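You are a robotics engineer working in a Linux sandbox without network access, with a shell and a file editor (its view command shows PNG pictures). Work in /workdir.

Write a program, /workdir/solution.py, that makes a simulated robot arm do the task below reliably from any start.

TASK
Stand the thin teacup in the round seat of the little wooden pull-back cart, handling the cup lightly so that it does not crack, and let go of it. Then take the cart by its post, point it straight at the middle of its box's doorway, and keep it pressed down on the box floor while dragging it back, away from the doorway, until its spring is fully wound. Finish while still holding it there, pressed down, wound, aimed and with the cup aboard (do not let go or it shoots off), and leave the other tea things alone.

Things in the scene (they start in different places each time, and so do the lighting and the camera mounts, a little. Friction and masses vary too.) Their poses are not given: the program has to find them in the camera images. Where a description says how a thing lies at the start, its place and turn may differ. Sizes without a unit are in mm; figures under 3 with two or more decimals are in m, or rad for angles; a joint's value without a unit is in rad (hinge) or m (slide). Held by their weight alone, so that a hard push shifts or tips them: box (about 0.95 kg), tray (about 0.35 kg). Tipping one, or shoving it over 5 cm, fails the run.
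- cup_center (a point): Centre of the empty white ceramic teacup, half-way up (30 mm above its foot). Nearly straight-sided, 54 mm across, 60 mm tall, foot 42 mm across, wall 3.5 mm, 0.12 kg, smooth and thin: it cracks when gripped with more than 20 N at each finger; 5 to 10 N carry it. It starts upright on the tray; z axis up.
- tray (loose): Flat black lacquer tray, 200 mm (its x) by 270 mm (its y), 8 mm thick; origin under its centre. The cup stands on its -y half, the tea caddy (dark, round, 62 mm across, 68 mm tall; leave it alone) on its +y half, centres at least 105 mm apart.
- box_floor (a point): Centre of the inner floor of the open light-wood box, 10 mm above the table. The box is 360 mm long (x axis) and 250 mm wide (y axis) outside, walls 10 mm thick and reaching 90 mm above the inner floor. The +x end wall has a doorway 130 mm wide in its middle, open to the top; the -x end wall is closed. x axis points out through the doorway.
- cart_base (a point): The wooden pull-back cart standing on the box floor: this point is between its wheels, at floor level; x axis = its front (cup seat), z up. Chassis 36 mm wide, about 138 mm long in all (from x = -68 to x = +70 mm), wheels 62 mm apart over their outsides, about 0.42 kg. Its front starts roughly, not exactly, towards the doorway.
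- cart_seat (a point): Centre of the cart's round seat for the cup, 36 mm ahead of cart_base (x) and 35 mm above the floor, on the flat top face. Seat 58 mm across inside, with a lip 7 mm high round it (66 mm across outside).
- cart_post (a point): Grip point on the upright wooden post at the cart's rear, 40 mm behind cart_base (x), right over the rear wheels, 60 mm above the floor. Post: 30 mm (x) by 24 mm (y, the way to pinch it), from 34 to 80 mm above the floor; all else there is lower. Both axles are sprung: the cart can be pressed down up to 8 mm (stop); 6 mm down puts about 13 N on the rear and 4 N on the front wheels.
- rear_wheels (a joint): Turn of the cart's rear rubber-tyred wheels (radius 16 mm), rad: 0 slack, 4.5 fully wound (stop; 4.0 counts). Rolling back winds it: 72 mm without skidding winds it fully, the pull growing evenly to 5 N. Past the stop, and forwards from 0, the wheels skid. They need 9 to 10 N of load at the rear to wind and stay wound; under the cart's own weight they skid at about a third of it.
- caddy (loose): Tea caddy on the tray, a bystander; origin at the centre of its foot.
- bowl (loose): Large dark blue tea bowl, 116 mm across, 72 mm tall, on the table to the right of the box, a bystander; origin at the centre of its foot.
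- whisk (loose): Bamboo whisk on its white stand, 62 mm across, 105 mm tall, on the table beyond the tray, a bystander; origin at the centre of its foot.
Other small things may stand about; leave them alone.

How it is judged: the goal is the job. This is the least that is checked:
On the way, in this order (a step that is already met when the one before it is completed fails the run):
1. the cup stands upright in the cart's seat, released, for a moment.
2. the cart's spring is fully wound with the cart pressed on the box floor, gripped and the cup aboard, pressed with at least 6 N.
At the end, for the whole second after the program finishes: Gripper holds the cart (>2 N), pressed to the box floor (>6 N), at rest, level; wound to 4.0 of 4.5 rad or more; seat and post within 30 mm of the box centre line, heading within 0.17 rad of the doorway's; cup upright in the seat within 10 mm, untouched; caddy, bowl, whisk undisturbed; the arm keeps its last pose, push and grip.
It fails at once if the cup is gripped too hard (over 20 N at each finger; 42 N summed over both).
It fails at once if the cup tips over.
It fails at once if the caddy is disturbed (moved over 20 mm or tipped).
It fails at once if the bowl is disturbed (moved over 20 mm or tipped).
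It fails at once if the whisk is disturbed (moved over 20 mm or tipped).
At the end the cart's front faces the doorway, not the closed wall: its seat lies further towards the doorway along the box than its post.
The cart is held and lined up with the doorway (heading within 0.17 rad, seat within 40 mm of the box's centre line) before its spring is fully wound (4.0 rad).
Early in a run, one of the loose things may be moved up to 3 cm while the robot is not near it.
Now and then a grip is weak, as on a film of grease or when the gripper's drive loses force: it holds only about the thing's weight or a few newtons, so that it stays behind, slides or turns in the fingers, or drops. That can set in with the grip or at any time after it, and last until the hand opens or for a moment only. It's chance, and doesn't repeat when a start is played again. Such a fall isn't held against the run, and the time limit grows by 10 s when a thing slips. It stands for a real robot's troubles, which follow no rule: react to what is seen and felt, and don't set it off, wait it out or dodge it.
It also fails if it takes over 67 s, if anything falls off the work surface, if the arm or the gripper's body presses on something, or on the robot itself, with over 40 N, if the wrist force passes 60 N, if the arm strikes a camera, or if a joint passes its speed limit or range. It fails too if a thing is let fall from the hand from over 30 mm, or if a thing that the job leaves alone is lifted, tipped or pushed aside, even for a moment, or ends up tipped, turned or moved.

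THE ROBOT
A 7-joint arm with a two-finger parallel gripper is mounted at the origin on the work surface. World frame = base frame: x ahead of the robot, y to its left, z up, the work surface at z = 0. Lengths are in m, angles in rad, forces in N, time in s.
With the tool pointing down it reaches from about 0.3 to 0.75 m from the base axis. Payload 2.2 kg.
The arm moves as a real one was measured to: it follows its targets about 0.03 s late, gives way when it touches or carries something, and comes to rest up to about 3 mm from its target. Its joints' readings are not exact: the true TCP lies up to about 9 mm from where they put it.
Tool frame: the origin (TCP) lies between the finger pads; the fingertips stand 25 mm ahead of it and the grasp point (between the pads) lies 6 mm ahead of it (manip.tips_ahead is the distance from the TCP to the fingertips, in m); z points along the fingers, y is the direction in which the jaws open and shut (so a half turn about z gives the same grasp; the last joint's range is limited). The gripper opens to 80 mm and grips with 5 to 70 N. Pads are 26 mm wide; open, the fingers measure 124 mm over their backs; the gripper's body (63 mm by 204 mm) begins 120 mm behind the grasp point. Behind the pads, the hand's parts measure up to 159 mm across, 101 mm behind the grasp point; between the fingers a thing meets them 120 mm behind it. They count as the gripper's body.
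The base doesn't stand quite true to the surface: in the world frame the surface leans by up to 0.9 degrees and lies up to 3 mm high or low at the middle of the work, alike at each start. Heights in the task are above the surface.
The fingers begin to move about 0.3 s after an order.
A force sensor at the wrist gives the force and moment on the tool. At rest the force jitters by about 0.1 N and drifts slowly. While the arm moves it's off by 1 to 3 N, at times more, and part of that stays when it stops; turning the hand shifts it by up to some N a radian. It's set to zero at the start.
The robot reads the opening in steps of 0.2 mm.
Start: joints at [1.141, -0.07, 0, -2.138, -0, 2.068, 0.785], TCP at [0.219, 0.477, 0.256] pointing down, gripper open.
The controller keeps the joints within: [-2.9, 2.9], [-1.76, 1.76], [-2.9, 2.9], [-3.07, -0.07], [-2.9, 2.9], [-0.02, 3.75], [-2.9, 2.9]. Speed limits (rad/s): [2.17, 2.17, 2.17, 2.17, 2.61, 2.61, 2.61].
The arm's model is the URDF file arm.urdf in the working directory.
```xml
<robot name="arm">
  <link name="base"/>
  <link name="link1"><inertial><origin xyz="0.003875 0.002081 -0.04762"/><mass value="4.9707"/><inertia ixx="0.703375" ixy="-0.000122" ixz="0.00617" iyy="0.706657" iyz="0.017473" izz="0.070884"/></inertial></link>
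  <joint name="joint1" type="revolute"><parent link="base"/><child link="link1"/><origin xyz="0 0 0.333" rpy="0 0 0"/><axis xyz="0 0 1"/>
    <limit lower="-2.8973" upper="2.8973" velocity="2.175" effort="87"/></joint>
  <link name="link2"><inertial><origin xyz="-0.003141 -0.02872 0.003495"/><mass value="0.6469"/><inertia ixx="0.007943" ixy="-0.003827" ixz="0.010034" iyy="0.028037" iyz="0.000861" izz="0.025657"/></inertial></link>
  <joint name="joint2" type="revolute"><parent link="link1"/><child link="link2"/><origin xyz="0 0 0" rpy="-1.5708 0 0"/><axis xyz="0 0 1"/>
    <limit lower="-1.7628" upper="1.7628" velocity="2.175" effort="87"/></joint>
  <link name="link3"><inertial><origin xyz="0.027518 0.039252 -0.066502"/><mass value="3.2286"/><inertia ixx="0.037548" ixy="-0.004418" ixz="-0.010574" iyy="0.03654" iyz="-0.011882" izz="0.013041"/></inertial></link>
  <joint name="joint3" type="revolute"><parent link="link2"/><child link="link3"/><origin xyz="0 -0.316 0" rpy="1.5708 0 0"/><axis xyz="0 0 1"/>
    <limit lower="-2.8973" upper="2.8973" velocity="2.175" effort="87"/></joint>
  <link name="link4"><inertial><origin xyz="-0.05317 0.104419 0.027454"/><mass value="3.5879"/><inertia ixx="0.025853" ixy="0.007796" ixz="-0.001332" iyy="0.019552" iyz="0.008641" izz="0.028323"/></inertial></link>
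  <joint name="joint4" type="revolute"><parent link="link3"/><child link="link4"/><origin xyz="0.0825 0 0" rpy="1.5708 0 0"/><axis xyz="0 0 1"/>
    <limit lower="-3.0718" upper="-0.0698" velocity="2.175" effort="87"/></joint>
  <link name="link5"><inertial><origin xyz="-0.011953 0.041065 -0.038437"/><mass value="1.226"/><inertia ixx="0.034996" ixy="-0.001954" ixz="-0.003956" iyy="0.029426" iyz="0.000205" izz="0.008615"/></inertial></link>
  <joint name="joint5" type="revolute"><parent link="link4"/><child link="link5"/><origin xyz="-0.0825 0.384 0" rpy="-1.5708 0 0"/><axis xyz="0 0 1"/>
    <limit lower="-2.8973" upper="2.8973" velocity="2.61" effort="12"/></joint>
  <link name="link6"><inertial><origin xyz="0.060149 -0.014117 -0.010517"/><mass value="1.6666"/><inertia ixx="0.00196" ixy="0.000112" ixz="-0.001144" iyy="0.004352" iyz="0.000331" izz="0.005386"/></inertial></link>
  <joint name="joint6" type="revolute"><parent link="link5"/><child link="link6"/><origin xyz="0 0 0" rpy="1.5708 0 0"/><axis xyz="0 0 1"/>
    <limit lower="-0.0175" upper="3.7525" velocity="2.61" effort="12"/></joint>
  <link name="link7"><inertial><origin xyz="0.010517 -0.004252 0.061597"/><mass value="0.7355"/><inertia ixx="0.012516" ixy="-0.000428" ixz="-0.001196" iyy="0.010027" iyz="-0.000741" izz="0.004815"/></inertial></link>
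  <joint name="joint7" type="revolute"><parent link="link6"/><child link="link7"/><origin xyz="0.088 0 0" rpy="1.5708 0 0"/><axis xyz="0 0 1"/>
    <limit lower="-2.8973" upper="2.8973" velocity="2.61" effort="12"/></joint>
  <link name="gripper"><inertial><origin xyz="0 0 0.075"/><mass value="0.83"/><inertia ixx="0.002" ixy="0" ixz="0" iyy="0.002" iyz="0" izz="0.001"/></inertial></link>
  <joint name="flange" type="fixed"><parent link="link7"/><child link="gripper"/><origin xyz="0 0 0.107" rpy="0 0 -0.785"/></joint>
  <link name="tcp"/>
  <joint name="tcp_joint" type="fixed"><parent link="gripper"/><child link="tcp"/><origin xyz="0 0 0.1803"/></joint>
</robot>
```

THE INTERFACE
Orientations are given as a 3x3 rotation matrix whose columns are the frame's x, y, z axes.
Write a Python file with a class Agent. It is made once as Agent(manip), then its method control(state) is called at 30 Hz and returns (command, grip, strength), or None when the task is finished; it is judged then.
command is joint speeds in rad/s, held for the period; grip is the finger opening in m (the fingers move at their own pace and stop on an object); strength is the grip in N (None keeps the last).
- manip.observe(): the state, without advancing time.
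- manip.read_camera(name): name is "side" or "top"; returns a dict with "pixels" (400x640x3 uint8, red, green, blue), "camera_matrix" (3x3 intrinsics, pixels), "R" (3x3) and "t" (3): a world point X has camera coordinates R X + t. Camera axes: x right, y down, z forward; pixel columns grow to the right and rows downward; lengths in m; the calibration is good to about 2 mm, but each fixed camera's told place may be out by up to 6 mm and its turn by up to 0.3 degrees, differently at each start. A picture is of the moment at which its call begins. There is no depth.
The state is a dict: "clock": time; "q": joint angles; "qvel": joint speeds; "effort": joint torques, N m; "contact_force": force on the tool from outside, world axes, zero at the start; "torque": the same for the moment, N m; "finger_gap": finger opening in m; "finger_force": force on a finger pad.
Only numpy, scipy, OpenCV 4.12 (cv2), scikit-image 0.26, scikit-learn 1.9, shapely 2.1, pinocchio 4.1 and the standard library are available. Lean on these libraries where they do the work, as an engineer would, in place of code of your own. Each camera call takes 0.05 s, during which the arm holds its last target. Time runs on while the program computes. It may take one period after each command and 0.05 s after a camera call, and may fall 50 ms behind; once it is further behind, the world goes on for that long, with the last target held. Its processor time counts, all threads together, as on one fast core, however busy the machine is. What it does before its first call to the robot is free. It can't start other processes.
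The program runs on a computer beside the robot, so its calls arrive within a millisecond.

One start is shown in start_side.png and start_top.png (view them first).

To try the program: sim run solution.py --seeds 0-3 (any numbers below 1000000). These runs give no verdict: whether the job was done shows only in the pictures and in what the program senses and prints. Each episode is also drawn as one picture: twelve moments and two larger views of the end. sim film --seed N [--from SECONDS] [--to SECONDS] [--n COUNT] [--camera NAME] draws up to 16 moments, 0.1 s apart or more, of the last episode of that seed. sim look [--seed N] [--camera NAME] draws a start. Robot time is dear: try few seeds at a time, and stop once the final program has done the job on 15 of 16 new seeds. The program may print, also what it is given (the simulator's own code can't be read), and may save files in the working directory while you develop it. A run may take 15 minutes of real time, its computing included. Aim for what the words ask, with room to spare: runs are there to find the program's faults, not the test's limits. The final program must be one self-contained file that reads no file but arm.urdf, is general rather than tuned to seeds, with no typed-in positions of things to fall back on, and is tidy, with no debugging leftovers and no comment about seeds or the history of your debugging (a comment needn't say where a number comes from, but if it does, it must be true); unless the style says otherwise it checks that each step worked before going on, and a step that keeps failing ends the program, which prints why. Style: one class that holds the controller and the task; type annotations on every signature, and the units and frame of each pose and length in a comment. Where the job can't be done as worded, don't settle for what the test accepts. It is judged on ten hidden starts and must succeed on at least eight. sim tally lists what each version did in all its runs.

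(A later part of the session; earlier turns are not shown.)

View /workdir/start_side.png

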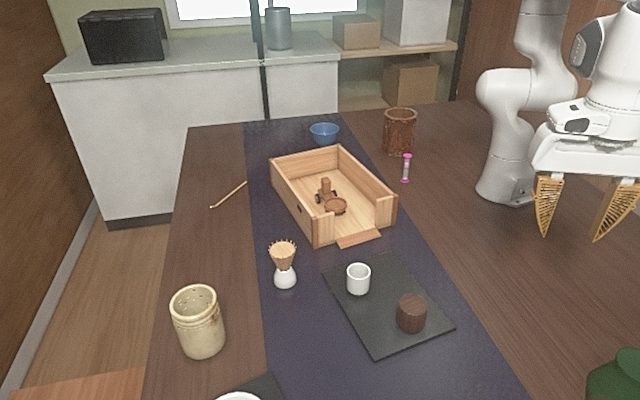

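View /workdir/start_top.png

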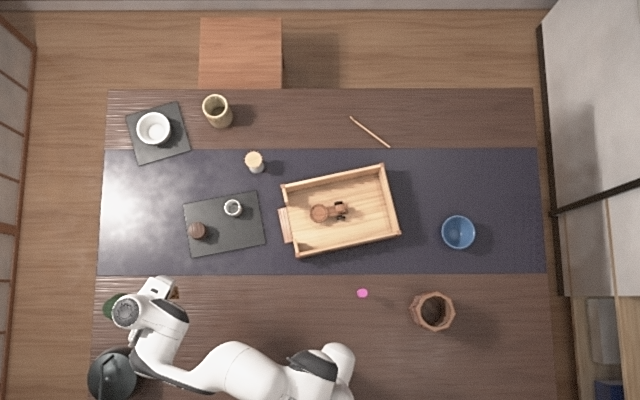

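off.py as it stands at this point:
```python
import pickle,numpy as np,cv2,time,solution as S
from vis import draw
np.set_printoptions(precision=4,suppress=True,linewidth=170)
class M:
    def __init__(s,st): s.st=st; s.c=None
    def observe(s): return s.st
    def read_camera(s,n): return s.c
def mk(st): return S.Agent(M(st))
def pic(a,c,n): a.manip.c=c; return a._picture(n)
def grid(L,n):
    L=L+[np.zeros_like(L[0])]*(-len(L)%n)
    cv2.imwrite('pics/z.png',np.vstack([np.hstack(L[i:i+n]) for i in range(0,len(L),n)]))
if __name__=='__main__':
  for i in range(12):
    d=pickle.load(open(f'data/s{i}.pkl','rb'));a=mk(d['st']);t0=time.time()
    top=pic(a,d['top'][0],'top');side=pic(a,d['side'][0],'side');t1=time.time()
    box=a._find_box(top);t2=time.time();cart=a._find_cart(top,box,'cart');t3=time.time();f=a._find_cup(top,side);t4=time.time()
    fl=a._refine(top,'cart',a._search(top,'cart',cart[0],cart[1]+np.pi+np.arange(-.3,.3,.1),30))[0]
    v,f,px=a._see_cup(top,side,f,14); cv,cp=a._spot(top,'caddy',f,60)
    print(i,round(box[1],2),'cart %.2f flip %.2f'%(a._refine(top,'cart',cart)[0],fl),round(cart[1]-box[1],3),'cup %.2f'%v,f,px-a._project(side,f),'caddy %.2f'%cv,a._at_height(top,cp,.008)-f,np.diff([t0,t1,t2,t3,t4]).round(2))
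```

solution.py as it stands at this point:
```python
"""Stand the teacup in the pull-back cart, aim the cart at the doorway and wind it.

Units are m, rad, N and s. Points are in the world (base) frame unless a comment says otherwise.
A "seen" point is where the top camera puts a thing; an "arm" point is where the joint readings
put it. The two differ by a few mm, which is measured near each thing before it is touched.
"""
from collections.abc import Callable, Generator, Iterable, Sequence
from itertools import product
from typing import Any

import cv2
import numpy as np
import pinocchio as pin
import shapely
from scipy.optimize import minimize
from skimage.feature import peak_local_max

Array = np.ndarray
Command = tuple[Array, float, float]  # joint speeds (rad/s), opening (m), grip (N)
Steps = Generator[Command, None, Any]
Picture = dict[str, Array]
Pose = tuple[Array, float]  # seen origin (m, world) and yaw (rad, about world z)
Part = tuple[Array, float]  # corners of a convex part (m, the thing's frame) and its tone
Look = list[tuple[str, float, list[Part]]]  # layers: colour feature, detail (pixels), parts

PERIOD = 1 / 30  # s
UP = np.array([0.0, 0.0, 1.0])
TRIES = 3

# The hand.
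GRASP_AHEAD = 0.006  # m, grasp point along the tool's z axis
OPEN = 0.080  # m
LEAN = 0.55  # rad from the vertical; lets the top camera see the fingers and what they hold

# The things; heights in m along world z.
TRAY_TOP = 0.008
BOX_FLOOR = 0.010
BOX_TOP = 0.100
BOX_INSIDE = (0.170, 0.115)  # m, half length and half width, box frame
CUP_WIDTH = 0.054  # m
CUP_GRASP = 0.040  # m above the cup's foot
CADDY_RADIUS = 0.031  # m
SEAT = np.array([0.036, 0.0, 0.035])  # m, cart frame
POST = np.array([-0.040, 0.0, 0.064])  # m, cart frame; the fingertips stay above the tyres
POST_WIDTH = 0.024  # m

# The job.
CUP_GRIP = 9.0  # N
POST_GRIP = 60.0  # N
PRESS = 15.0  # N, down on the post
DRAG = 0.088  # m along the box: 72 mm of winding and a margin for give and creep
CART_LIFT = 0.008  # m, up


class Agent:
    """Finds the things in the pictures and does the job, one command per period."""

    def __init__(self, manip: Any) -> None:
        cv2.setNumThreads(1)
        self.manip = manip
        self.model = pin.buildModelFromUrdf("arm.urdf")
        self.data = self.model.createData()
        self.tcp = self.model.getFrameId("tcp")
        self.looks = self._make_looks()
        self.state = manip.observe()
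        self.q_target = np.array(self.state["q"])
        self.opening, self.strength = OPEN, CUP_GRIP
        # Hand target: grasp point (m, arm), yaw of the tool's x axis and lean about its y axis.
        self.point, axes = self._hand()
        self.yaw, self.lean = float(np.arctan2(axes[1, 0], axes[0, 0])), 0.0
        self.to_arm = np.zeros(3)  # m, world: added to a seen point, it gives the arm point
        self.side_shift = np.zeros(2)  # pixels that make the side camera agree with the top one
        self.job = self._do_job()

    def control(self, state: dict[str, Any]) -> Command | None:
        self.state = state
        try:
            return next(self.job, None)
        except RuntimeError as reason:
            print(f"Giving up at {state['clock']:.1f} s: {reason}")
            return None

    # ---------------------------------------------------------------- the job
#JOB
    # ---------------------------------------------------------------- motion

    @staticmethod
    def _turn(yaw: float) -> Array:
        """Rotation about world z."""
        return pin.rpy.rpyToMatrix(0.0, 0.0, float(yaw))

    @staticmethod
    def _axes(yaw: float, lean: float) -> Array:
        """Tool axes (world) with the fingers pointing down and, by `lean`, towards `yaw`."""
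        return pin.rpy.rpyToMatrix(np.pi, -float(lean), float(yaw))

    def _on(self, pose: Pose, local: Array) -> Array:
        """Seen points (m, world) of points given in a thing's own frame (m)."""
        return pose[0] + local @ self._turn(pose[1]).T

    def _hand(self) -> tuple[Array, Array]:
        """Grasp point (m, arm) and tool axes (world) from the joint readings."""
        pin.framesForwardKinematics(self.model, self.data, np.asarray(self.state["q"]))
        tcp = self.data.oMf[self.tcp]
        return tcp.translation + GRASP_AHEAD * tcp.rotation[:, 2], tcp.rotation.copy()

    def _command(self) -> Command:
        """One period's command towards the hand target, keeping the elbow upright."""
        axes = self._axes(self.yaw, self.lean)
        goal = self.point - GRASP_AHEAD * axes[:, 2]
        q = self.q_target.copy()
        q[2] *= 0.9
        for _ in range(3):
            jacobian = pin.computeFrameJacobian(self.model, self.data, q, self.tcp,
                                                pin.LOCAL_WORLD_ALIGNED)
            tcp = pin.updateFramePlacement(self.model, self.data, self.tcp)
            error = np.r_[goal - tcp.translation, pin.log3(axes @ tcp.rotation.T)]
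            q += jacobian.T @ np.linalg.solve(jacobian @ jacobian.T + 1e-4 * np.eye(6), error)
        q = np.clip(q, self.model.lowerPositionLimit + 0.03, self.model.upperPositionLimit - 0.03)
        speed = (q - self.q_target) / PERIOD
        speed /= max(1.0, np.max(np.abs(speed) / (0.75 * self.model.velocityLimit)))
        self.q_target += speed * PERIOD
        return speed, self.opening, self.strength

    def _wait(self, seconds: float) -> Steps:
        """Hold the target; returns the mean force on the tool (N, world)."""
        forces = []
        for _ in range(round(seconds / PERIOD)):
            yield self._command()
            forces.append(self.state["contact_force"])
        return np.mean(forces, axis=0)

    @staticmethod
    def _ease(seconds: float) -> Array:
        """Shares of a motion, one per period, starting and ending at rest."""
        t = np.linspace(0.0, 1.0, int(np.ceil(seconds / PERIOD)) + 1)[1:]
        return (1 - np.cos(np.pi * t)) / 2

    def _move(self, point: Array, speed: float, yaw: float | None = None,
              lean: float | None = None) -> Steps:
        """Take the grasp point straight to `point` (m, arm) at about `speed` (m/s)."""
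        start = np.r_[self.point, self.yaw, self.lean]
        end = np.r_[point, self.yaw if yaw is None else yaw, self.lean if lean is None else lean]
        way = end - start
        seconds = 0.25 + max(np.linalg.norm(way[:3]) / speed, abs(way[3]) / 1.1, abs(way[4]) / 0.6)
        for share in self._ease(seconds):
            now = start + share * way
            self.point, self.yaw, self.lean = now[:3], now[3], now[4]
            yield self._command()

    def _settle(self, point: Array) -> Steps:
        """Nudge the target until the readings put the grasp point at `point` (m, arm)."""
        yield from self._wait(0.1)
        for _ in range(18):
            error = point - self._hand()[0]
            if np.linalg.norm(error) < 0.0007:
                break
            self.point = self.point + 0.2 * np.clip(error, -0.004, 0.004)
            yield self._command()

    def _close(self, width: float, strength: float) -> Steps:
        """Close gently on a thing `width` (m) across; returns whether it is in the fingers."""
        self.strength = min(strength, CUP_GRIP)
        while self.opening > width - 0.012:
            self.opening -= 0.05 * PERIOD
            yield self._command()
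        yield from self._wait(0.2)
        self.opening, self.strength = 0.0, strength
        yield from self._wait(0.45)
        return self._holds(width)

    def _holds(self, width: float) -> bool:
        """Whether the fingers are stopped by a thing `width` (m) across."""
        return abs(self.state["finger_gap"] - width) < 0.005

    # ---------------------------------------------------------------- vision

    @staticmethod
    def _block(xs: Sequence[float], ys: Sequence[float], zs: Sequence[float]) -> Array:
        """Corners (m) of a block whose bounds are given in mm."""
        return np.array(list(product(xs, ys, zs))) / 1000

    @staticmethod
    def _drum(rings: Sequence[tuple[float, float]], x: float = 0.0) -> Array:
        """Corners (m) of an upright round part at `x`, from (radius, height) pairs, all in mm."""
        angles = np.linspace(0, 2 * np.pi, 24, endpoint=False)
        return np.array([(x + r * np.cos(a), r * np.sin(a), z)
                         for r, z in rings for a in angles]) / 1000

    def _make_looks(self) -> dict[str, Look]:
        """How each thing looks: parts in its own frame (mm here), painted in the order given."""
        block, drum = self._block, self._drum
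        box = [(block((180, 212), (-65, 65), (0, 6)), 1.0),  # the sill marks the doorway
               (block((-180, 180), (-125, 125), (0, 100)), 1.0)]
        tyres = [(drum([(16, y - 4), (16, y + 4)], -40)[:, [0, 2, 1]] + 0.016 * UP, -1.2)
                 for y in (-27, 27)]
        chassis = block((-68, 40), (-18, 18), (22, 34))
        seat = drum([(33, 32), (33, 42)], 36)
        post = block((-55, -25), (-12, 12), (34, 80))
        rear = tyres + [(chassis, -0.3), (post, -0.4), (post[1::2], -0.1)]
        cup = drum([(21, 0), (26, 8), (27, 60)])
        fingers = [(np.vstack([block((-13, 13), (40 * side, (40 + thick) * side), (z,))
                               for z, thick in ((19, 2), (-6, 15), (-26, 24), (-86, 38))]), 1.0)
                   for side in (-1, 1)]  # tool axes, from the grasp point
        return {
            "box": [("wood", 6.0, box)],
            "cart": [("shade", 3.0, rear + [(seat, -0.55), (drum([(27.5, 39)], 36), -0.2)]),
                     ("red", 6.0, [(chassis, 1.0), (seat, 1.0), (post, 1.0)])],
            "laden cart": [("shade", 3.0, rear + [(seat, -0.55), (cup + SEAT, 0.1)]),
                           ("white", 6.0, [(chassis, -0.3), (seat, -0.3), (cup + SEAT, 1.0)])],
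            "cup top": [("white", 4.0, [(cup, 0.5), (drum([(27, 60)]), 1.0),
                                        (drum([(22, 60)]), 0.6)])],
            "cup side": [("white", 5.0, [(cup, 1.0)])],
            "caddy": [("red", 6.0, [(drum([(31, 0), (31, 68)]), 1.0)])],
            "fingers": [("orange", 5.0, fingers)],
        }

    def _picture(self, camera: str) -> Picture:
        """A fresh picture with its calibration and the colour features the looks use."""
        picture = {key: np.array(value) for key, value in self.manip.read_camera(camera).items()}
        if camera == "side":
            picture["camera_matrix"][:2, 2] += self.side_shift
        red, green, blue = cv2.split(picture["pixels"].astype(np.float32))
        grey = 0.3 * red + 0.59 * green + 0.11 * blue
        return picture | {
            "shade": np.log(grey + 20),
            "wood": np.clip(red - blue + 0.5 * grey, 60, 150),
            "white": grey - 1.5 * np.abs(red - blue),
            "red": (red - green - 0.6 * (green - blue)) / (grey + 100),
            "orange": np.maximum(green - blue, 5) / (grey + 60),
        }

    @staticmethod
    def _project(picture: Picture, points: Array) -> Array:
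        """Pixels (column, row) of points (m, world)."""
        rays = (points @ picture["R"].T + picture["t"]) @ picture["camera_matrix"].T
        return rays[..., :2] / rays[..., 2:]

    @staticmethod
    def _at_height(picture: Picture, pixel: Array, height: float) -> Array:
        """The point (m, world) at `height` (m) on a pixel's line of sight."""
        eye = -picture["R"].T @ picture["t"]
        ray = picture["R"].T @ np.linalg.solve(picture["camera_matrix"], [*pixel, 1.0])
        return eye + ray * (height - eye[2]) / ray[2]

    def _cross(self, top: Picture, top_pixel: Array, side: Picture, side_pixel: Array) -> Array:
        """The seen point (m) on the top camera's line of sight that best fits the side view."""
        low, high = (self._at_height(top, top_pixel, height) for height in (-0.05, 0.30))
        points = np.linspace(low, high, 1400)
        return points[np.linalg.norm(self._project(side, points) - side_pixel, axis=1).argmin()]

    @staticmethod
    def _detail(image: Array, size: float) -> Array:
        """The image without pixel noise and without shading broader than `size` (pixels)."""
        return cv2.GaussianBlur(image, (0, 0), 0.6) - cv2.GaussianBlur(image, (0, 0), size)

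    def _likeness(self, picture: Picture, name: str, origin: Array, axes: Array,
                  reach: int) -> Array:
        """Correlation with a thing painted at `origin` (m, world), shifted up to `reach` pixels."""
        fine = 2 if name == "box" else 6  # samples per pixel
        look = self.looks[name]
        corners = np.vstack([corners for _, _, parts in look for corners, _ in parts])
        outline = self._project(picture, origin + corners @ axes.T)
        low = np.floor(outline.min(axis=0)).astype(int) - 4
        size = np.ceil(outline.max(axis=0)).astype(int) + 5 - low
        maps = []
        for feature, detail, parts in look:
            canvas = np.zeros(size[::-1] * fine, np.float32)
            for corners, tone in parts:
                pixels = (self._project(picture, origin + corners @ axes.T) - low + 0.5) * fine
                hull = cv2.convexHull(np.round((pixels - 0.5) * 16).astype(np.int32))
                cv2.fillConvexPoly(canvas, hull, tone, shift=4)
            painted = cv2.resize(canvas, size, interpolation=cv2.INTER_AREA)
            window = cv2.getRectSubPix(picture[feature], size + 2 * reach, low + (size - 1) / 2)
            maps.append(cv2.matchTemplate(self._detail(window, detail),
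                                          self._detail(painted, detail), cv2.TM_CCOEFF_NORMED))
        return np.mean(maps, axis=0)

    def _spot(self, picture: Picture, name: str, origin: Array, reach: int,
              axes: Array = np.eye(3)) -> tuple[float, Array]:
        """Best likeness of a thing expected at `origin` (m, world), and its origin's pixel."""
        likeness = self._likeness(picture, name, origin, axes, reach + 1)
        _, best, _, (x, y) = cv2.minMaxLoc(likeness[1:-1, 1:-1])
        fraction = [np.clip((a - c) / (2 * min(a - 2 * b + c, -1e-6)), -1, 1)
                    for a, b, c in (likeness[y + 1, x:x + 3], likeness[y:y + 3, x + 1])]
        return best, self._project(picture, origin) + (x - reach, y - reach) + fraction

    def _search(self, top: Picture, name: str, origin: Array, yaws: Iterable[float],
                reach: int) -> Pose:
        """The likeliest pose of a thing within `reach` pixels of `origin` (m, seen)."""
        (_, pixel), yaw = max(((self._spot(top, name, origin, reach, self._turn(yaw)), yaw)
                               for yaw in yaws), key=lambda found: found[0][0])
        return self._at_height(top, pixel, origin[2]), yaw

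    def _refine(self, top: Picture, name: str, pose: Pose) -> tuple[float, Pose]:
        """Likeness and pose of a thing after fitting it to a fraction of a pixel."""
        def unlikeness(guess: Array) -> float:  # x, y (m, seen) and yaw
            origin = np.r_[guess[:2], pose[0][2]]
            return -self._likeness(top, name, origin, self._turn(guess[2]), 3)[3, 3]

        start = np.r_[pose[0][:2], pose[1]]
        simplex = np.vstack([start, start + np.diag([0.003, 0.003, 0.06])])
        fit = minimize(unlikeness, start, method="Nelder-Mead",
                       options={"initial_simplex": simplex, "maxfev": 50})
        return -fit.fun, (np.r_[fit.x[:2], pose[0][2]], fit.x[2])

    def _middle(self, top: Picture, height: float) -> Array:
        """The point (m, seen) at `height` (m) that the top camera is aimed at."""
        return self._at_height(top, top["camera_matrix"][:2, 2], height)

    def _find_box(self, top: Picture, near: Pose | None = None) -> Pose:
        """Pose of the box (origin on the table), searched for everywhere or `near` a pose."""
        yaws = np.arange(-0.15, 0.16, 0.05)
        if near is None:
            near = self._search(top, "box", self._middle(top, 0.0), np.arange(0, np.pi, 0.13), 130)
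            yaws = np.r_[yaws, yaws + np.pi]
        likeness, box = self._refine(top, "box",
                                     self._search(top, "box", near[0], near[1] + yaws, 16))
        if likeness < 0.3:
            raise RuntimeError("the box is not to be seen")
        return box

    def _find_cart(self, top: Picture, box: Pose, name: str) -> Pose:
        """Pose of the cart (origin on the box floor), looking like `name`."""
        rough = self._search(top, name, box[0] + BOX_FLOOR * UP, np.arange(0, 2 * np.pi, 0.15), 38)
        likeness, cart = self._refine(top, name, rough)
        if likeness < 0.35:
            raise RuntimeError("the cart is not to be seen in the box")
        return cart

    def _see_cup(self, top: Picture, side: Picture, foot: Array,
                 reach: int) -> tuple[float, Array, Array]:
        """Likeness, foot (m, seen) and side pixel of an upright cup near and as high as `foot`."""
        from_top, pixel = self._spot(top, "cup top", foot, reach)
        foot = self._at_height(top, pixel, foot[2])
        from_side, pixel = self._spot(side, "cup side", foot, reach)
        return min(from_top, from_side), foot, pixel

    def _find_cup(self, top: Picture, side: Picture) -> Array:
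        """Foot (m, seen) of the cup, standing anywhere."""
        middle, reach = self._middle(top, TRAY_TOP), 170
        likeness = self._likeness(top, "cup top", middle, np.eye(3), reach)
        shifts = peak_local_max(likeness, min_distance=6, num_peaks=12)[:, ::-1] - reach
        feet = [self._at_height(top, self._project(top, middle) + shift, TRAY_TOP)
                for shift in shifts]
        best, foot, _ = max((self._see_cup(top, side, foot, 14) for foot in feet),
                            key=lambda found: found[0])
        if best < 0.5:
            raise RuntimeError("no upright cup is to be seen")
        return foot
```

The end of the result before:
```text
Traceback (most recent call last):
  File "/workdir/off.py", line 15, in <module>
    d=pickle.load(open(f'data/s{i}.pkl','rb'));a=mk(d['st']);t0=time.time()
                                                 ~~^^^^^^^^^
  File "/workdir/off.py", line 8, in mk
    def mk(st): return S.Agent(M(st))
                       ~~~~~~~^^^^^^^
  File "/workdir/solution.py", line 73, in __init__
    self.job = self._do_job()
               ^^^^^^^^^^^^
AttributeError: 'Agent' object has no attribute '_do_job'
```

```bash
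cd /workdir; cat > job.txt <<'E'

    def _do_job(self) -> Steps:
        top = self._picture("top")
        self.box = self._find_box(top)
        self.cart = self._find_cart(top, self.box, "cart")
        yield from self._insist(self._seat_cup)
        yield from self._insist(self._wind_cart)

    def _insist(self, step: Callable[[], Steps]) -> Steps:
        """Repeat a step, which returns what went wrong or None, until it works."""
        for _ in range(TRIES):
            fault = yield from step()
            if fault is None:
                return
            print(f"At {self.state['clock']:.1f} s: {fault}")
        raise RuntimeError(f"{TRIES} tries failed, the last because {fault}")

    def _seat_cup(self) -> Steps:
        return ((yield from self._pick_cup()) or (yield from self._carry_cup())
                or (yield from self._set_cup_down()) or (yield from self._inspect_cart()))

    def _wind_cart(self) -> Steps:
        fault = ((yield from self._grip_post()) or (yield from self._aim_cart())
                 or (yield from self._drag_cart()))
        if fault:
            raise RuntimeError(fault)
        return fault

    def _roomy_yaw(self, centre: Array, opening: float, obstacles: list[shapely.Geometry]) -> float:
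        """Yaw facing the side camera that keeps fingers at `centre` (m, seen) off obstacles."""
        back = opening / 2 + 0.022
        outline = np.array([[-0.035, -back, 0], [0.022, -back, 0],
                            [0.022, back, 0], [-0.035, back, 0]])

        def merit(yaw: float) -> float:
            fingers = shapely.Polygon(self._on((centre, yaw), outline))
            return min([0.02, *shapely.distance(fingers, obstacles)]) - 0.01 * abs(yaw - np.pi / 2)

        return max(np.pi / 2 + np.linspace(-0.6, 0.6, 13), key=merit)

    def _pick_cup(self) -> Steps:
        top = self._picture("top")
        foot = self._find_cup(top, self._picture("side"))
        caddy = self._at_height(top, self._spot(top, "caddy", foot, 45)[1], TRAY_TOP)
        yaw = self._roomy_yaw(foot, OPEN, [shapely.Point(caddy).buffer(CADDY_RADIUS)])
        along = self._axes(yaw, LEAN)[:, 2]
        yield from self._move(foot + CUP_GRASP * UP - 0.085 * along, 0.25, yaw, LEAN)
        yield from self._wait(0.2)

        top, side = self._picture("top"), self._picture("side")
        likeness, foot, pixel = self._see_cup(top, side, foot, 20)
        shift = pixel - self._project(side, foot)
        self.side_shift += shift
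        side["camera_matrix"][:2, 2] += shift
        hand, axes = self._hand()
        from_top, top_pixel = self._spot(top, "fingers", hand, 8, axes)
        from_side, side_pixel = self._spot(side, "fingers", hand, 14, axes)
        self.to_arm = hand - self._cross(top, top_pixel, side, side_pixel)

        grasp = foot + CUP_GRASP * UP + self.to_arm
        yield from self._move(grasp - 0.06 * along, 0.12)
        yield from self._move(grasp, 0.10)
        yield from self._settle(grasp)
        if not (yield from self._close(CUP_WIDTH, CUP_GRIP)):
            raise RuntimeError("the fingers missed the cup")
        return None

    def _carry_cup(self) -> Steps:
        carry = (BOX_TOP + 0.025 + CUP_GRASP) * UP + self.to_arm
        yield from self._move(np.r_[self.point[:2], carry[2]], 0.18)
        yield from self._move(self.cart[0] * (1, 1, 0) - (0, 0.12, 0) + carry, 0.3, np.pi / 2)
        top = self._picture("top")
        self.box = self._find_box(top, self.box)
        self.cart = self._find_cart(top, self.box, "cart")
        seat = self._on(self.cart, SEAT)
        post = shapely.MultiPoint(self._on(self.cart, self._block((-55, -25), (-12, 12), (0,))))
        walls = shapely.MultiPoint(self._on(self.box, self._block((-170, 170), (-115, 115), (0,))))
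        yaw = self._roomy_yaw(seat, 0.066, [post.convex_hull, walls.convex_hull.exterior])
        yield from self._move(seat * (1, 1, 0) + carry, 0.2, yaw)
        hover = seat + 0.022 * UP
        yield from self._move(hover + CUP_GRASP * UP + self.to_arm, 0.12)
        for _ in range(TRIES):
            yield from self._settle(hover + CUP_GRASP * UP + self.to_arm)
            likeness, foot, _ = self._see_cup(self._picture("top"), self._picture("side"), hover, 7)
            self.to_arm[:2] = (self._hand()[0] - foot)[:2]
            if np.linalg.norm(foot - hover) < 0.0015:
                break
        return None

    def _set_cup_down(self) -> Steps:
        rest = yield from self._wait(0.2)
        for _ in range(75):
            self.point = self.point - 0.015 * PERIOD * UP
            yield self._command()
            if self.state["contact_force"][2] - rest[2] > 3.5:
                break
        yield from self._wait(0.3)
        self._picture("top"), self._picture("side")
        self.opening = 0.066
        yield from self._wait(0.7)
        yield from self._move(self.point + 0.08 * UP, 0.12)
        return None

    def _inspect_cart(self) -> Steps:
        yield from self._move(self.cart[0] + (0, -0.12, 0.16) + self.to_arm, 0.25, np.pi / 2, LEAN)
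        top, side = self._picture("top"), self._picture("side")
        self.box = self._find_box(top, self.box)
        self.cart = self._find_cart(top, self.box, "laden cart")
        seat = self._on(self.cart, SEAT)
        likeness, foot, _ = self._see_cup(top, side, seat, 7)
        return None

    def _grip_post(self) -> Steps:
        post = self._on(self.cart, POST) + self.to_arm
        middle = np.arctan2(post[1], post[0]) + np.pi / 4  # yaw with the last joint centred
        shortest = (self.box[1] - self.cart[1] + np.pi) % (2 * np.pi) - np.pi
        plans = [(abs(turn), abs(yaw - self.yaw), yaw, turn)
                 for yaw in self.cart[1] % np.pi + np.pi * np.arange(-2, 2)
                 for turn in shortest + 2 * np.pi * np.arange(-1, 2)
                 if max(abs(yaw - middle), abs(yaw + turn - middle)) < 2.55]
        yaw, self.turn = min(plans)[2:]
        self.opening = 0.056
        yield from self._move(post + 0.08 * UP, 0.25, yaw, 0.0)
        yield from self._move(post, 0.1)
        yield from self._settle(post)
        self._picture("top"), self._picture("side")
        self.rest = yield from self._wait(0.2)
        if not (yield from self._close(POST_WIDTH, POST_GRIP)):
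            return "the fingers missed the post"
        return None

    def _aim_cart(self) -> Steps:
        yield from self._move(self.point + CART_LIFT * UP, 0.03)
        before = yield from self._wait(0.3)
        start = self.point - self._turn(self.cart[1]) @ POST
        end = self._on(self.box, np.array([0.03, 0, 0])) + self.to_arm
        end[2] = start[2]
        yaw = self.yaw
        for share in self._ease(1.0 + abs(self.turn) / 1.0):
            base = start + min(1, 1 - (1 - share) ** 3) * (end - start)
            self.point = self._on((base, self.cart[1] + share * self.turn), POST)
            self.yaw = yaw + share * self.turn
            yield self._command()
        after = yield from self._wait(0.3)
        self.rest += after - before
        self._picture("top"), self._picture("side")
        return None

    def _drag_cart(self) -> Steps:
        def press() -> Command:
            lack = PRESS - (self.state["contact_force"] - self.rest)[2]
            self.point = self.point - np.clip(0.0015 * lack, -0.015, 0.015) * PERIOD * UP
            return self._command()

        for _ in range(60):
            yield press()
        self._picture("top"), self._picture("side")
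        back = -self._turn(self.box[1])[:, 0]
        for step in np.diff(self._ease(3.0), prepend=0):
            self.point = self.point + step * DRAG * back
            yield press()
        for _ in range(20):
            yield press()
        yield from self._wait(1.0)
        self._picture("top"), self._picture("side")
        return None

E
python3 - <<'E'
s=open('solution.py').read().replace('#JOB\n',open('job.txt').read());open('solution.py','w').write(s)
E
cat > wrap.txt <<'E'

import pickle as _pk, time as _tm
_Base=Agent
class _Rec:
    def __init__(s,m): s.m=m; s.pics=[]; s.a=None
    def observe(s): return s.m.observe()
    def read_camera(s,n):
        c=s.m.read_camera(n); a=s.a
        s.pics.append(dict(n=n,c=c,st=a.state,ph=a.ph,shift=a.side_shift.copy())); return c
class Agent(_Base):
    def __init__(s,m):
        r=_Rec(m); r.a=s; s.tr=[]; s.ph='start'; s.ev=[]; s.fits=[]; super().__init__(r)
    def control(s,st):
        try: c=super().control(st)
        except Exception:
            import traceback; traceback.print_exc(); c=None
        s.tr.append(dict(st=st,q=s.q_target.copy(),p=s.point.copy(),h=s._hand()[0],yaw=s.yaw,op=s.opening,ph=s.ph))
        if c is None or st['clock']>76:
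            _pk.dump(dict(tr=s.tr,pics=s.manip.pics,ev=s.ev,fits=s.fits),open(f'data/g{_tm.time_ns()}.pkl','wb')); return None
        return c
def _w(n):
    def f(s,*a,**k):
        s.ph=n; r=yield from getattr(_Base,n)(s,*a,**k)
        s.ev.append((s.state['clock'],n,r,s.to_arm*1000)); return r
    setattr(Agent,n,f)
for _n in '_pick_cup _carry_cup _set_cup_down _inspect_cart _grip_post _aim_cart _drag_cart _let_cart_go _let_cup_go _centre_cup'.split(): _w(_n)
def _v(n):
    def f(s,*a,**k):
        r=getattr(_Base,n)(s,*a,**k)
        if n=='_spot' and a[1] in('box','cart','laden cart'): return r
        p=a[0]; cam={k:p[k].copy() for k in('R','t','camera_matrix')}; cam['pixels']=p['pixels']
        s.fits.append((s.state['clock'],s.ph,n,cam,a[1:],r)); return r
    setattr(Agent,n,f)
_v('_spot');_v('_refine')
E
cat > go.sh <<'E'
#!/bin/bash
# usage: go.sh seed...
cat solution.py wrap.txt > dev.py
for s in "$@"; do sim run dev.py --seeds $s | grep -v '^1 run'; f=$(ls data/g*.pkl 2>/dev/null|tail -1); [ -n "$f" ] && mv $f data/r$s.pkl; done
E
chmod +x go.sh
cat > show.py <<'E'
from off import *
import sys
def fits(seed,S_=240,verbose=True):
    d=pickle.load(open(f'data/r{seed}.pkl','rb'));a=mk(d['tr'][0]['st']);L=[]
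    if verbose:
        for e in d['ev']: print('%.1f'%e[0],e[1],e[2],e[3].round(1))
    for t,ph,n,c,ar,r in d['fits']:
        name=ar[0];parts=a.looks[name][0][2]
        if n=='_refine': p,R=r[1][0],a._turn(r[1][1]);dd=''
        else:
            if name.startswith('cup') and ar[2]==14 or name=='caddy':continue
            p=ar[1];R=ar[3] if len(ar)>3 else np.eye(3);dd=r[1]-a._project(c,p);c['camera_matrix'][:2,2]+=dd;dd=dd.round(1)
        im=draw(c,[(parts,p,R)],p+[0,0,.03],80 if name=='box' else 50 if name=='fingers' else 28,S_)
        cv2.putText(im,f'{t:.1f} {name} {r[0]:.2f} {dd}',(2,12),0,.42,(0,255,0),1);L.append(im)
    return L
def plot(seed,t0=0,t1=99):
    d=pickle.load(open(f'data/r{seed}.pkl','rb'));tr=[x for x in d['tr'] if t0<=x['st']['clock']<=t1]
    t=np.array([x['st']['clock'] for x in tr]);g=lambda f:np.array([f(x) for x in tr]).reshape(len(t),-1)
    rows=[('F',g(lambda x:x['st']['contact_force'])),('M',g(lambda x:x['st']['torque'])),('h-p mm',g(lambda x:x['h']-x['p']).clip(-.008,.008)*1e3),('z mm',g(lambda x:[x['h'][2],x['p'][2]]).clip(0,.12)*1e3),('gap,ff',g(lambda x:[x['st']['finger_gap']*1e3,x['st']['finger_force']]))]
    out=[];X=lambda v:60+(v-t[0])/(t[-1]-t[0])*1520
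    for n,y in rows:
        im=np.full((230,1600,3),255,np.uint8);lo,hi=y.min(),y.max()+1e-9;Y=lambda v:215-(v-lo)/(hi-lo)*200
        for v in np.linspace(lo,hi,9): cv2.line(im,(60,int(Y(v))),(1600,int(Y(v))),(225,)*3);cv2.putText(im,'%.2f'%v,(0,int(Y(v))),0,.4,(0,0,0))
        for v in range(int(t[0])+1,int(t[-1])+1): cv2.line(im,(int(X(v)),0),(int(X(v)),230),(225,)*3);cv2.putText(im,str(v),(int(X(v)),228),0,.4,(0,0,0))
        for k in range(y.shape[1]): cv2.polylines(im,[np.c_[X(t),Y(y[:,k])].astype(np.int32)],False,[(0,0,255),(0,160,0),(255,0,0)][k])
        cv2.putText(im,n,(70,14),0,.5,(0,0,0));out.append(im)
    cv2.imwrite('pics/p.png',np.vstack(out))
if __name__=='__main__':
    grid(fits(sys.argv[1],260),6);plot(sys.argv[1],*map(float,sys.argv[2:]))
E
python3 off.py
```

```text
0 1.35 cart 0.79 flip 0.53 3.161 cup 0.82 [0.3678 0.3966 0.008 ] [ 3.0463 -4.7715] caddy 0.85 [0.1294 0.146  0.    ] [0.03 0.23 0.1  0.02]
1 1.78 cart 0.77 flip 0.63 3.07 cup 0.73 [0.4975 0.2894 0.008 ] [-4.419  -5.3195] caddy 0.86 [-0.0533  0.099   0.    ] [0.02 0.2  0.1  0.02]
2 1.39 cart 0.78 flip 0.55 3.389 cup 0.89 [0.5247 0.3033 0.008 ] [ 2.1394 -0.7628] caddy 0.86 [0.0735 0.1226 0.    ] [0.01 0.19 0.1  0.02]
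3 1.38 cart 0.72 flip 0.48 -0.205 cup 0.82 [0.4564 0.4343 0.008 ] [-0.1299 -5.4083] caddy 0.86 [0.046  0.1309 0.    ] [0.01 0.19 0.1  0.02]
4 1.61 cart 0.78 flip 0.49 3.834 cup 0.83 [0.4008 0.3511 0.008 ] [ 2.5084 -1.7729] caddy 0.89 [-0.0153  0.0979  0.    ] [0.01 0.2  0.11 0.02]
5 1.47 cart 0.77 flip 0.52 2.842 cup 0.85 [0.4265 0.3984 0.008 ] [ 0.697  -3.1363] caddy 0.84 [-0.055   0.0689  0.    ] [0.01 0.19 0.1  0.02]
6 1.52 cart 0.81 flip 0.55 -0.006 cup 0.78 [0.5573 0.2126 0.008 ] [ 1.1982 -0.359 ] caddy 0.83 [-0.0523  0.1823  0.    ] [0.01 0.31 0.13 0.02]
7 1.45 cart 0.71 flip 0.47 2.466 cup 0.86 [0.4731 0.2215 0.008 ] [ 2.1369 -1.8202] caddy 0.86 [0.077  0.0844 0.    ] [0.01 0.19 0.1  0.02]
8 1.7 cart 0.85 flip 0.60 -0.062 cup 0.81 [0.4613 0.2934 0.008 ] [ 2.2692 -3.7842] caddy 0.91 [0.0325 0.1505 0.    ] [0.01 0.2  0.1  0.02]
9 1.7 cart 0.67 flip 0.40 0.93 cup 0.88 [0.515  0.2798 0.008 ] [ 2.4775 -0.3786] caddy 0.90 [0.0023 0.1648 0.    ] [0.01 0.28 0.1  0.02]
10 1.42 cart 0.73 flip 0.53 0.494 cup 0.83 [0.4765 0.4308 0.008 ] [ 1.9692 -2.8841] caddy 0.84 [-0.0552  0.1275  0.    ] [0.01 0.19 0.11 0.02]
11 1.36 cart 0.80 flip 0.49 -1.413 cup 0.88 [0.5462 0.2297 0.008 ] [-5.0753 -2.2916] caddy 0.87 [-0.0705  0.1213  0.    ] [0.01 0.32 0.17 0.03]
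```

```bash
cd /workdir; time ./go.sh 0; python3 show.py 0; ls pics
```

```text
seed 0: stopped at 3.86 s: the force at the wrist passed 60 N (3.86 s, 0.19 s of it while the program computed)
  peaks (forces smoothed over 0.04 s; joint_speed as a share of its limit): {'wrist_N': 60.09, 'joint_speed': 0.77}
seed 0 drawn, picture: /workdir/pics/film_13_0.png
film_13_0.png
look_1.png
m_side.png
m_top.png
z.png
z2.png

real	0m9.249s
user	0m0.056s
sys	0m0.009s
Traceback (most recent call last):
  File "/workdir/show.py", line 29, in <module>
    grid(fits(sys.argv[1],260),6);plot(sys.argv[1],*map(float,sys.argv[2:]))
         ~~~~^^^^^^^^^^^^^^^^^
  File "/workdir/show.py", line 4, in fits
    d=pickle.load(open(f'data/r{seed}.pkl','rb'));a=mk(d['tr'][0]['st']);L=[]
                  ~~~~^^^^^^^^^^^^^^^^^^^^^^^^^^
FileNotFoundError: [Errno 2] No such file or directory: 'data/r0.pkl'
```

View /workdir/pics/film_13_0.png

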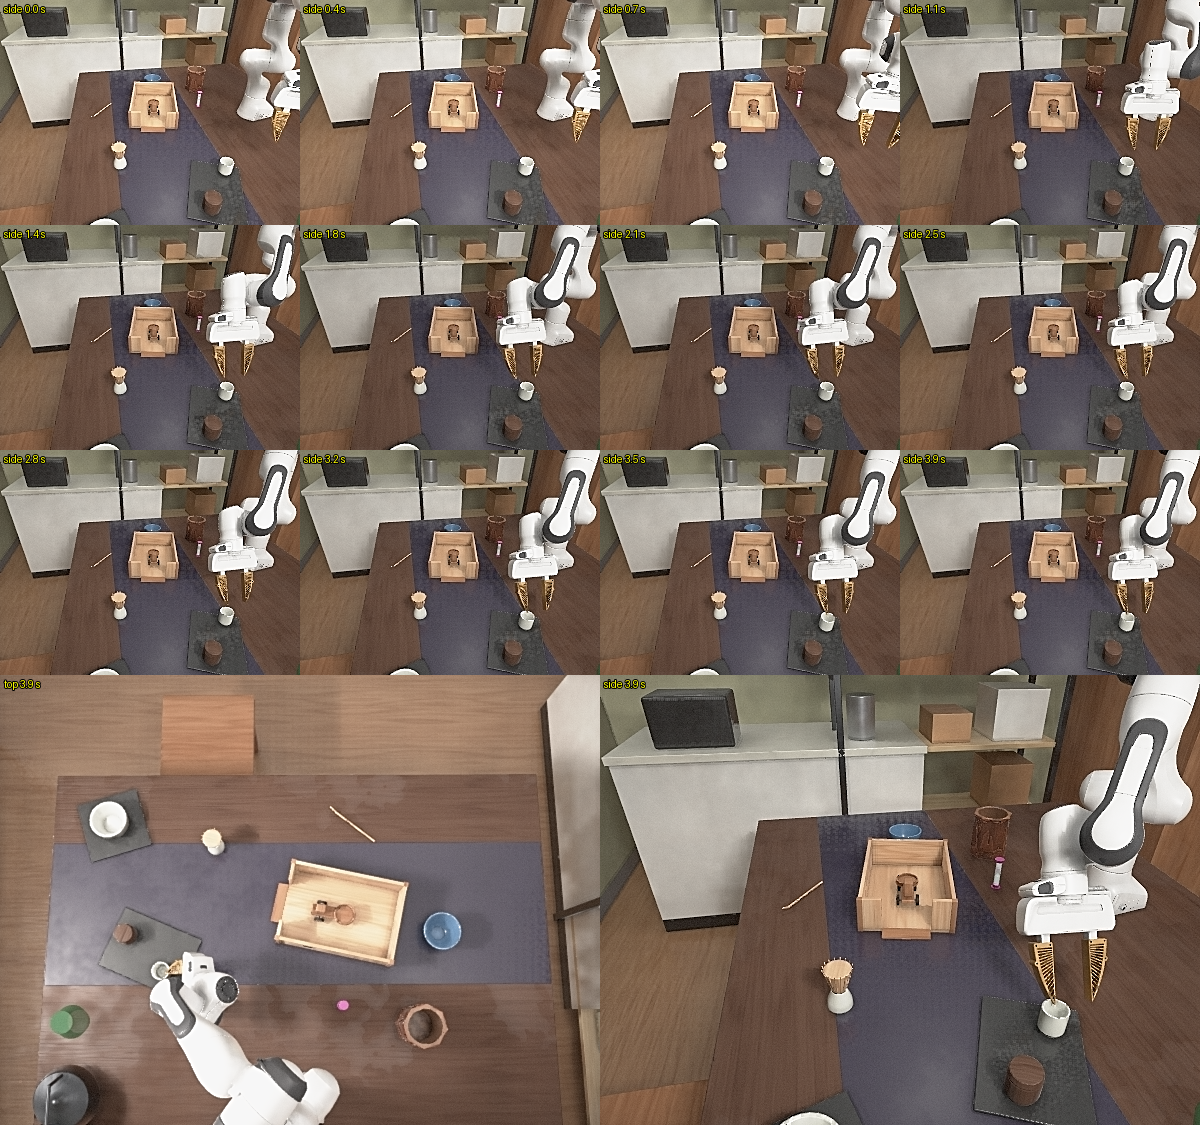

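```bash
cd /workdir; cat solution.py wrap.txt > dev.py; cat >> dev.py <<'E'
def _job(s):
    top=s._picture('top');foot=s._find_cup(top,s._picture('side'));box=s._find_box(top)
    for p,L in((foot+(-.03,-.05,.14),[(1.57,.95),(.8,.95),(.4,.95),(0,.95),(0,.6)]),(box[0]+(0,0,.15),[(0,.6),(.5,.6),(1.,.6),(1.57,.6)])):
        for y,l in L:
            yield from s._move(p,.3,y,l); yield from s._wait(.2); s._picture('top');s._picture('side')
Agent._do_job=_job
E
sim run dev.py --seeds 0; mv data/g*.pkl data/rv0.pkl
cat > t3.py <<'E'
from off import *
d=pickle.load(open('data/rv0.pkl','rb'));a=mk(d['tr'][0]['st']);L=[]
for p in d['pics'][2:]:
    a.state=p['st'];h,R=a._hand();c=pic(a,p['c'],p['n']);v,px=a._spot(c,'fingers',h,10,R);dd=px-a._project(c,h)
    print(p['n'],round(v,2),dd.round(1),p['st']['q'].round(2),p['st']['contact_force'].round(1))
    c['camera_matrix'][:2,2]+=dd
    L.append(draw(c,[(a.looks['fingers'][0][2],h,R)],h,45 if p['n']=='top' else 60,280))
grid(L,6)
E
python3 t3.py
```

View /workdir/pics/z.png

```text
seed 0: ran (13.46 s, 0.16 s of it while the program computed)
  peaks (forces smoothed over 0.04 s; joint_speed as a share of its limit): {'wrist_N': 15.0, 'joint_speed': 1.0}
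seed 0 drawn, picture: /workdir/pics/film_14_0.png
1 run
top 0.68 [-1.6 -1. ] [ 1.89 -0.66 -1.37 -2.75  1.14  2.93 -1.46] [-3.6 -1.4  6.4]
side 0.59 [-1.  -5.3] [ 1.89 -0.66 -1.37 -2.75  1.14  2.93 -1.46] [-3.6 -1.4  6.4]
top 0.71 [-1.1 -1.6] [ 1.12 -0.23 -0.36 -2.76  2.87  2.79 -2.5 ] [-1.4 -2.5  4.5]
side 0.52 [ 0.3 -4.7] [ 1.12 -0.23 -0.36 -2.76  2.87  2.79 -2.5 ] [-1.4 -2.5  4.5]
top 0.62 [-2.4 -2.2] [-0.04 -0.35  0.97 -2.73  2.87  2.84 -2.61] [-3.7  0.4  1.7]
side 0.55 [ 0.7 -6.8] [-0.04 -0.35  0.97 -2.73  2.87  2.84 -2.61] [-3.7  0.4  1.7]
top 0.76 [-1.3  0. ] [-0.59 -0.98  1.77 -2.29  2.88  3.49 -0.98] [ 1.8 -1.7  5.4]
side 0.54 [8.9 2.9] [-0.59 -0.98  1.77 -2.29  2.88  3.49 -0.98] [ 1.8 -1.7  5.4]
top 0.75 [-1.  -2.9] [-0.92 -0.49  1.95 -2.17  2.87  3.65 -1.08] [ 3.8 -5.2  4.2]
side 0.55 [ 6.7 -3.2] [-0.92 -0.49  1.95 -2.17  2.87  3.65 -1.08] [ 3.8 -5.2  4.2]
top 0.15 [-0.7  7.5] [-0.66  0.18  0.3  -2.2   2.85  3.43 -2.78] [ 4.4 -5.1  1.3]
side 0.69 [-0.2 -0.3] [-0.66  0.18  0.3  -2.2   2.85  3.43 -2.78] [ 4.4 -5.1  1.3]
top 0.4 [-4.2 -3.5] [-1.43  0.76  1.26 -1.89  2.7   3.72 -2.87] [ 3.9 -2.3  4.7]
side 0.76 [ 2.9 -2.2] [-1.43  0.76  1.26 -1.89  2.7   3.72 -2.87] [ 3.9 -2.3  4.7]
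top 0.74 [-0.1  0.6] [-1.32  1.45  1.66 -1.56  2.12  3.72 -2.87] [ 1.4 -3.9  6.9]
side 0.79 [ 3.7 -0. ] [-1.32  1.45  1.66 -1.56  2.12  3.72 -2.87] [ 1.4 -3.9  6.9]
top 0.77 [-0.   0.6] [-1.14  1.49  1.73 -1.76  1.67  3.66 -2.8 ] [-0.1 -2.2 -2.5]
side 0.62 [ 0.1 -6.8] [-1.14  1.49  1.73 -1.76  1.67  3.66 -2.8 ] [-0.1 -2.2 -2.5]
```

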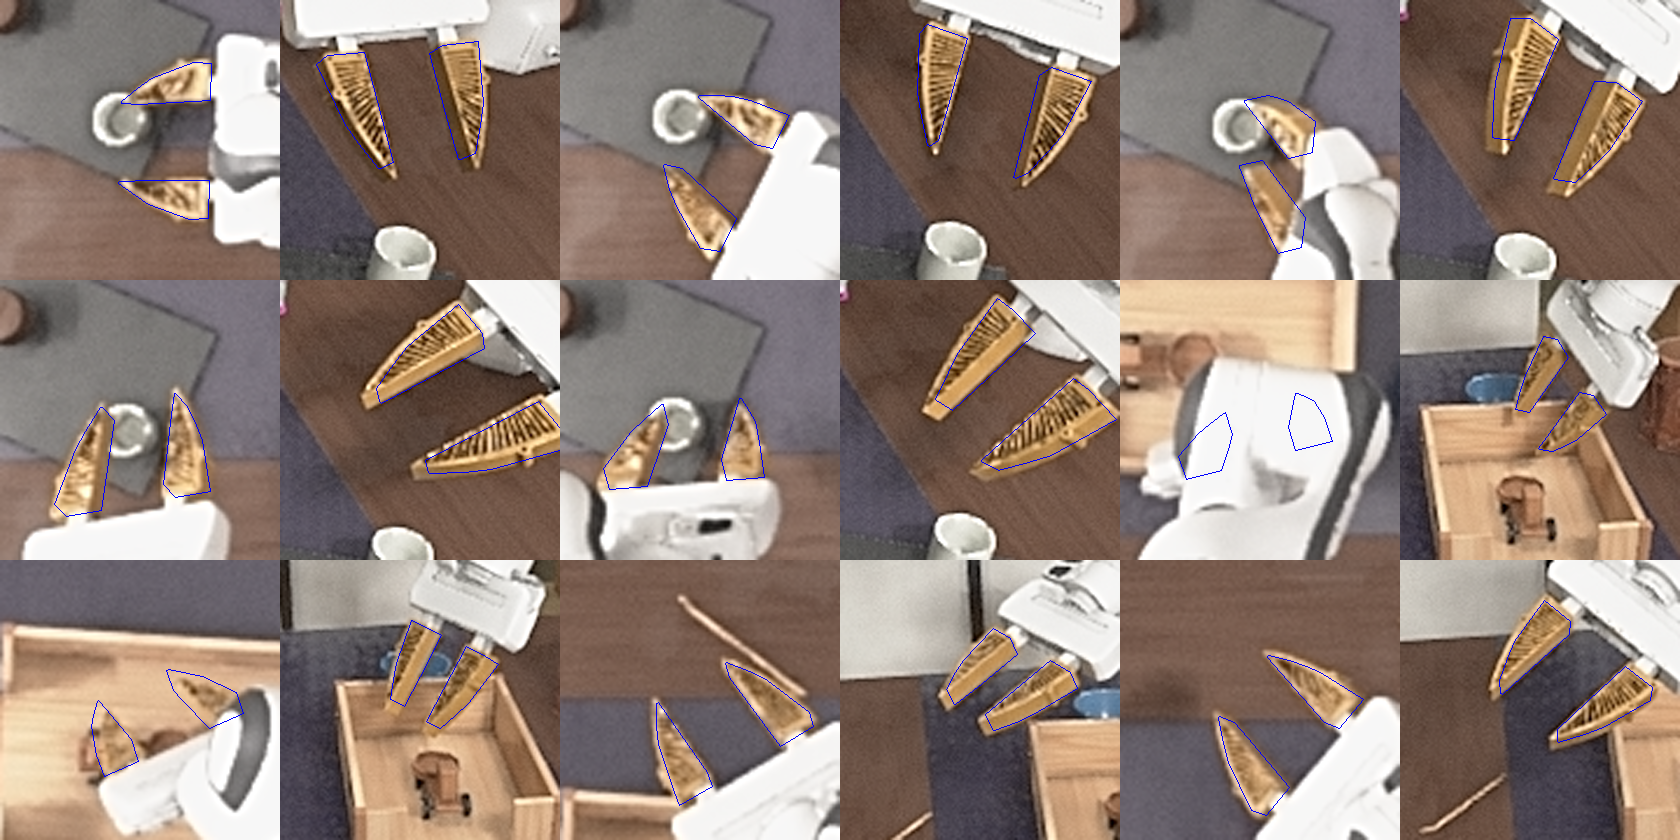

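```bash
cd /workdir; python3 - <<'E'
s=open('solution.py').read()
s=s.replace('''with the fingers pointing down and, by `lean`, towards `yaw`."""
        return pin.rpy.rpyToMatrix(np.pi, -float(lean)''','''with the fingers down and the wrist leaning towards `yaw`."""
        return pin.rpy.rpyToMatrix(np.pi, float(lean)''')
s=s.replace('''((19, 2), (-6, 15), (-26, 24), (-86, 38))]), 1.0)
                   for side in (-1, 1)]  # tool axes, from the grasp point
''','''((19, 2), (-6, 15), (-30, 26), (-80, 39), (-112, 39))]),
                    1.0) for side in (-1, 1)]  # tool axes, from the grasp point
        fingers.append((block((-20, 20), (-80, 80), (-120,)), 0.0))  # the body hides their roots
''').replace("LEAN = 0.55","LEAN = 0.6")
open('solution.py','w').write(s)
E
cat > t4.py <<'E'
from off import *
import itertools
d=pickle.load(open('data/rv0.pkl','rb'));st=d['tr'][0]['st']
lo=np.full(7,9.);hi=-lo
for cup,seat,dy in itertools.product([(.35,.2),(.34,.42),(.6,.2),(.56,.45)],[(.41,0.03),(.41,-.3),(.72,0),(.7,-.3)],(-.6,0,.6)):
    a=mk(dict(st));Q=[];E=[];V=[]
    for p,v,y,l in(((*cup,.13),.25,1.57,.35),((*cup,.048),.1,1.57+dy,.6),((*cup,.165),.18,None,None),((*seat,.165),.3,1.57+dy,None),((*seat,.085),.1,None,None),((seat[0],seat[1]+.16,.18),.25,1.57,None),((*seat,.15),.25,1.57,0)):
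        for c in a._move(np.array(p),v,y,l):
            a.state['q']=a.q_target.copy();Q.append(a.q_target.copy());E.append(np.linalg.norm(a._hand()[0]-a.point));V.append(np.abs(c[0]/a.model.velocityLimit).max())
    Q=np.array(Q);lo=np.minimum(lo,Q.min(0));hi=np.maximum(hi,Q.max(0))
    if max(E)>.001 or max(V)>.7: print(cup,seat,dy,round(max(E),4),round(max(V),2),np.abs(Q).max(0).round(2))
print(lo,hi)
E
python3 t4.py
```

```text
(0.35, 0.2) (0.41, -0.3) 0.6 0.0033 0.75 [1.14 0.56 0.41 2.93 1.92 3.   1.42]
(0.35, 0.2) (0.72, 0) -0.6 0.2439 0.75 [1.14 1.67 0.41 2.48 0.41 2.14 0.81]
(0.35, 0.2) (0.72, 0) 0.6 0.003 0.75 [1.14 1.02 0.15 2.6  0.88 2.46 0.78]
(0.35, 0.2) (0.7, -0.3) -0.6 0.2821 0.75 [1.14 1.73 0.39 2.48 0.46 2.14 1.2 ]
(0.34, 0.42) (0.41, -0.3) 0.6 0.0033 0.75 [1.14 0.54 0.42 2.91 1.92 3.   1.42]
(0.34, 0.42) (0.72, 0) -0.6 0.2439 0.75 [1.14 1.67 0.42 2.14 0.4  2.07 0.81]
(0.34, 0.42) (0.72, 0) 0.6 0.003 0.75 [1.14 1.02 0.17 2.14 0.88 2.46 0.78]
(0.34, 0.42) (0.7, -0.3) -0.6 0.2821 0.75 [1.14 1.73 0.4  2.14 0.47 2.07 1.2 ]
(0.6, 0.2) (0.41, 0.03) -0.6 0.0125 0.75 [1.14 1.03 0.22 2.63 0.47 2.36 0.78]
(0.6, 0.2) (0.41, -0.3) 0.6 0.0035 0.75 [1.14 0.53 0.28 2.72 1.92 3.   1.42]
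(0.6, 0.2) (0.72, 0) -0.6 0.2439 0.75 [1.14 1.67 0.41 2.15 0.4  2.07 0.81]
(0.6, 0.2) (0.72, 0) 0.6 0.003 0.75 [1.14 1.02 0.12 2.15 0.88 2.45 0.78]
(0.6, 0.2) (0.7, -0.3) -0.6 0.2821 0.75 [1.14 1.73 0.42 2.15 0.47 2.07 1.2 ]
(0.56, 0.45) (0.41, 0.03) -0.6 0.2482 0.75 [1.14 1.21 0.25 2.63 0.47 2.36 0.78]
(0.56, 0.45) (0.41, 0.03) 0 1.1872 0.75 [2.45 1.73 2.08 2.14 2.11 2.07 2.55]
(0.56, 0.45) (0.41, -0.3) -0.6 0.2513 0.75 [1.14 1.21 0.29 2.61 0.79 2.43 1.42]
(0.56, 0.45) (0.41, -0.3) 0 0.9027 0.75 [1.45 1.73 0.75 2.14 1.82 2.07 1.54]
(0.56, 0.45) (0.41, -0.3) 0.6 0.0034 0.75 [1.14 0.98 0.32 2.76 1.92 3.   1.42]
(0.56, 0.45) (0.72, 0) -0.6 0.2509 0.75 [1.14 1.67 0.42 2.14 0.4  2.07 0.81]
(0.56, 0.45) (0.72, 0) 0 0.2277 0.75 [1.14 1.61 0.41 2.14 0.61 2.07 0.78]
(0.56, 0.45) (0.72, 0) 0.6 0.003 0.75 [1.14 1.02 0.1  2.14 0.88 2.46 0.78]
(0.56, 0.45) (0.7, -0.3) -0.6 0.2821 0.75 [1.14 1.73 0.41 2.14 0.46 2.07 1.2 ]
(0.56, 0.45) (0.7, -0.3) 0 0.2828 0.75 [1.14 1.73 0.4  2.14 0.73 2.07 1.19]
[-2.4473 -0.5588 -2.0774 -2.9283 -2.1075  0.4047 -2.5536] [ 1.4513  1.7328  0.2359 -0.0998  0.0033  2.9981  0.7843]
```

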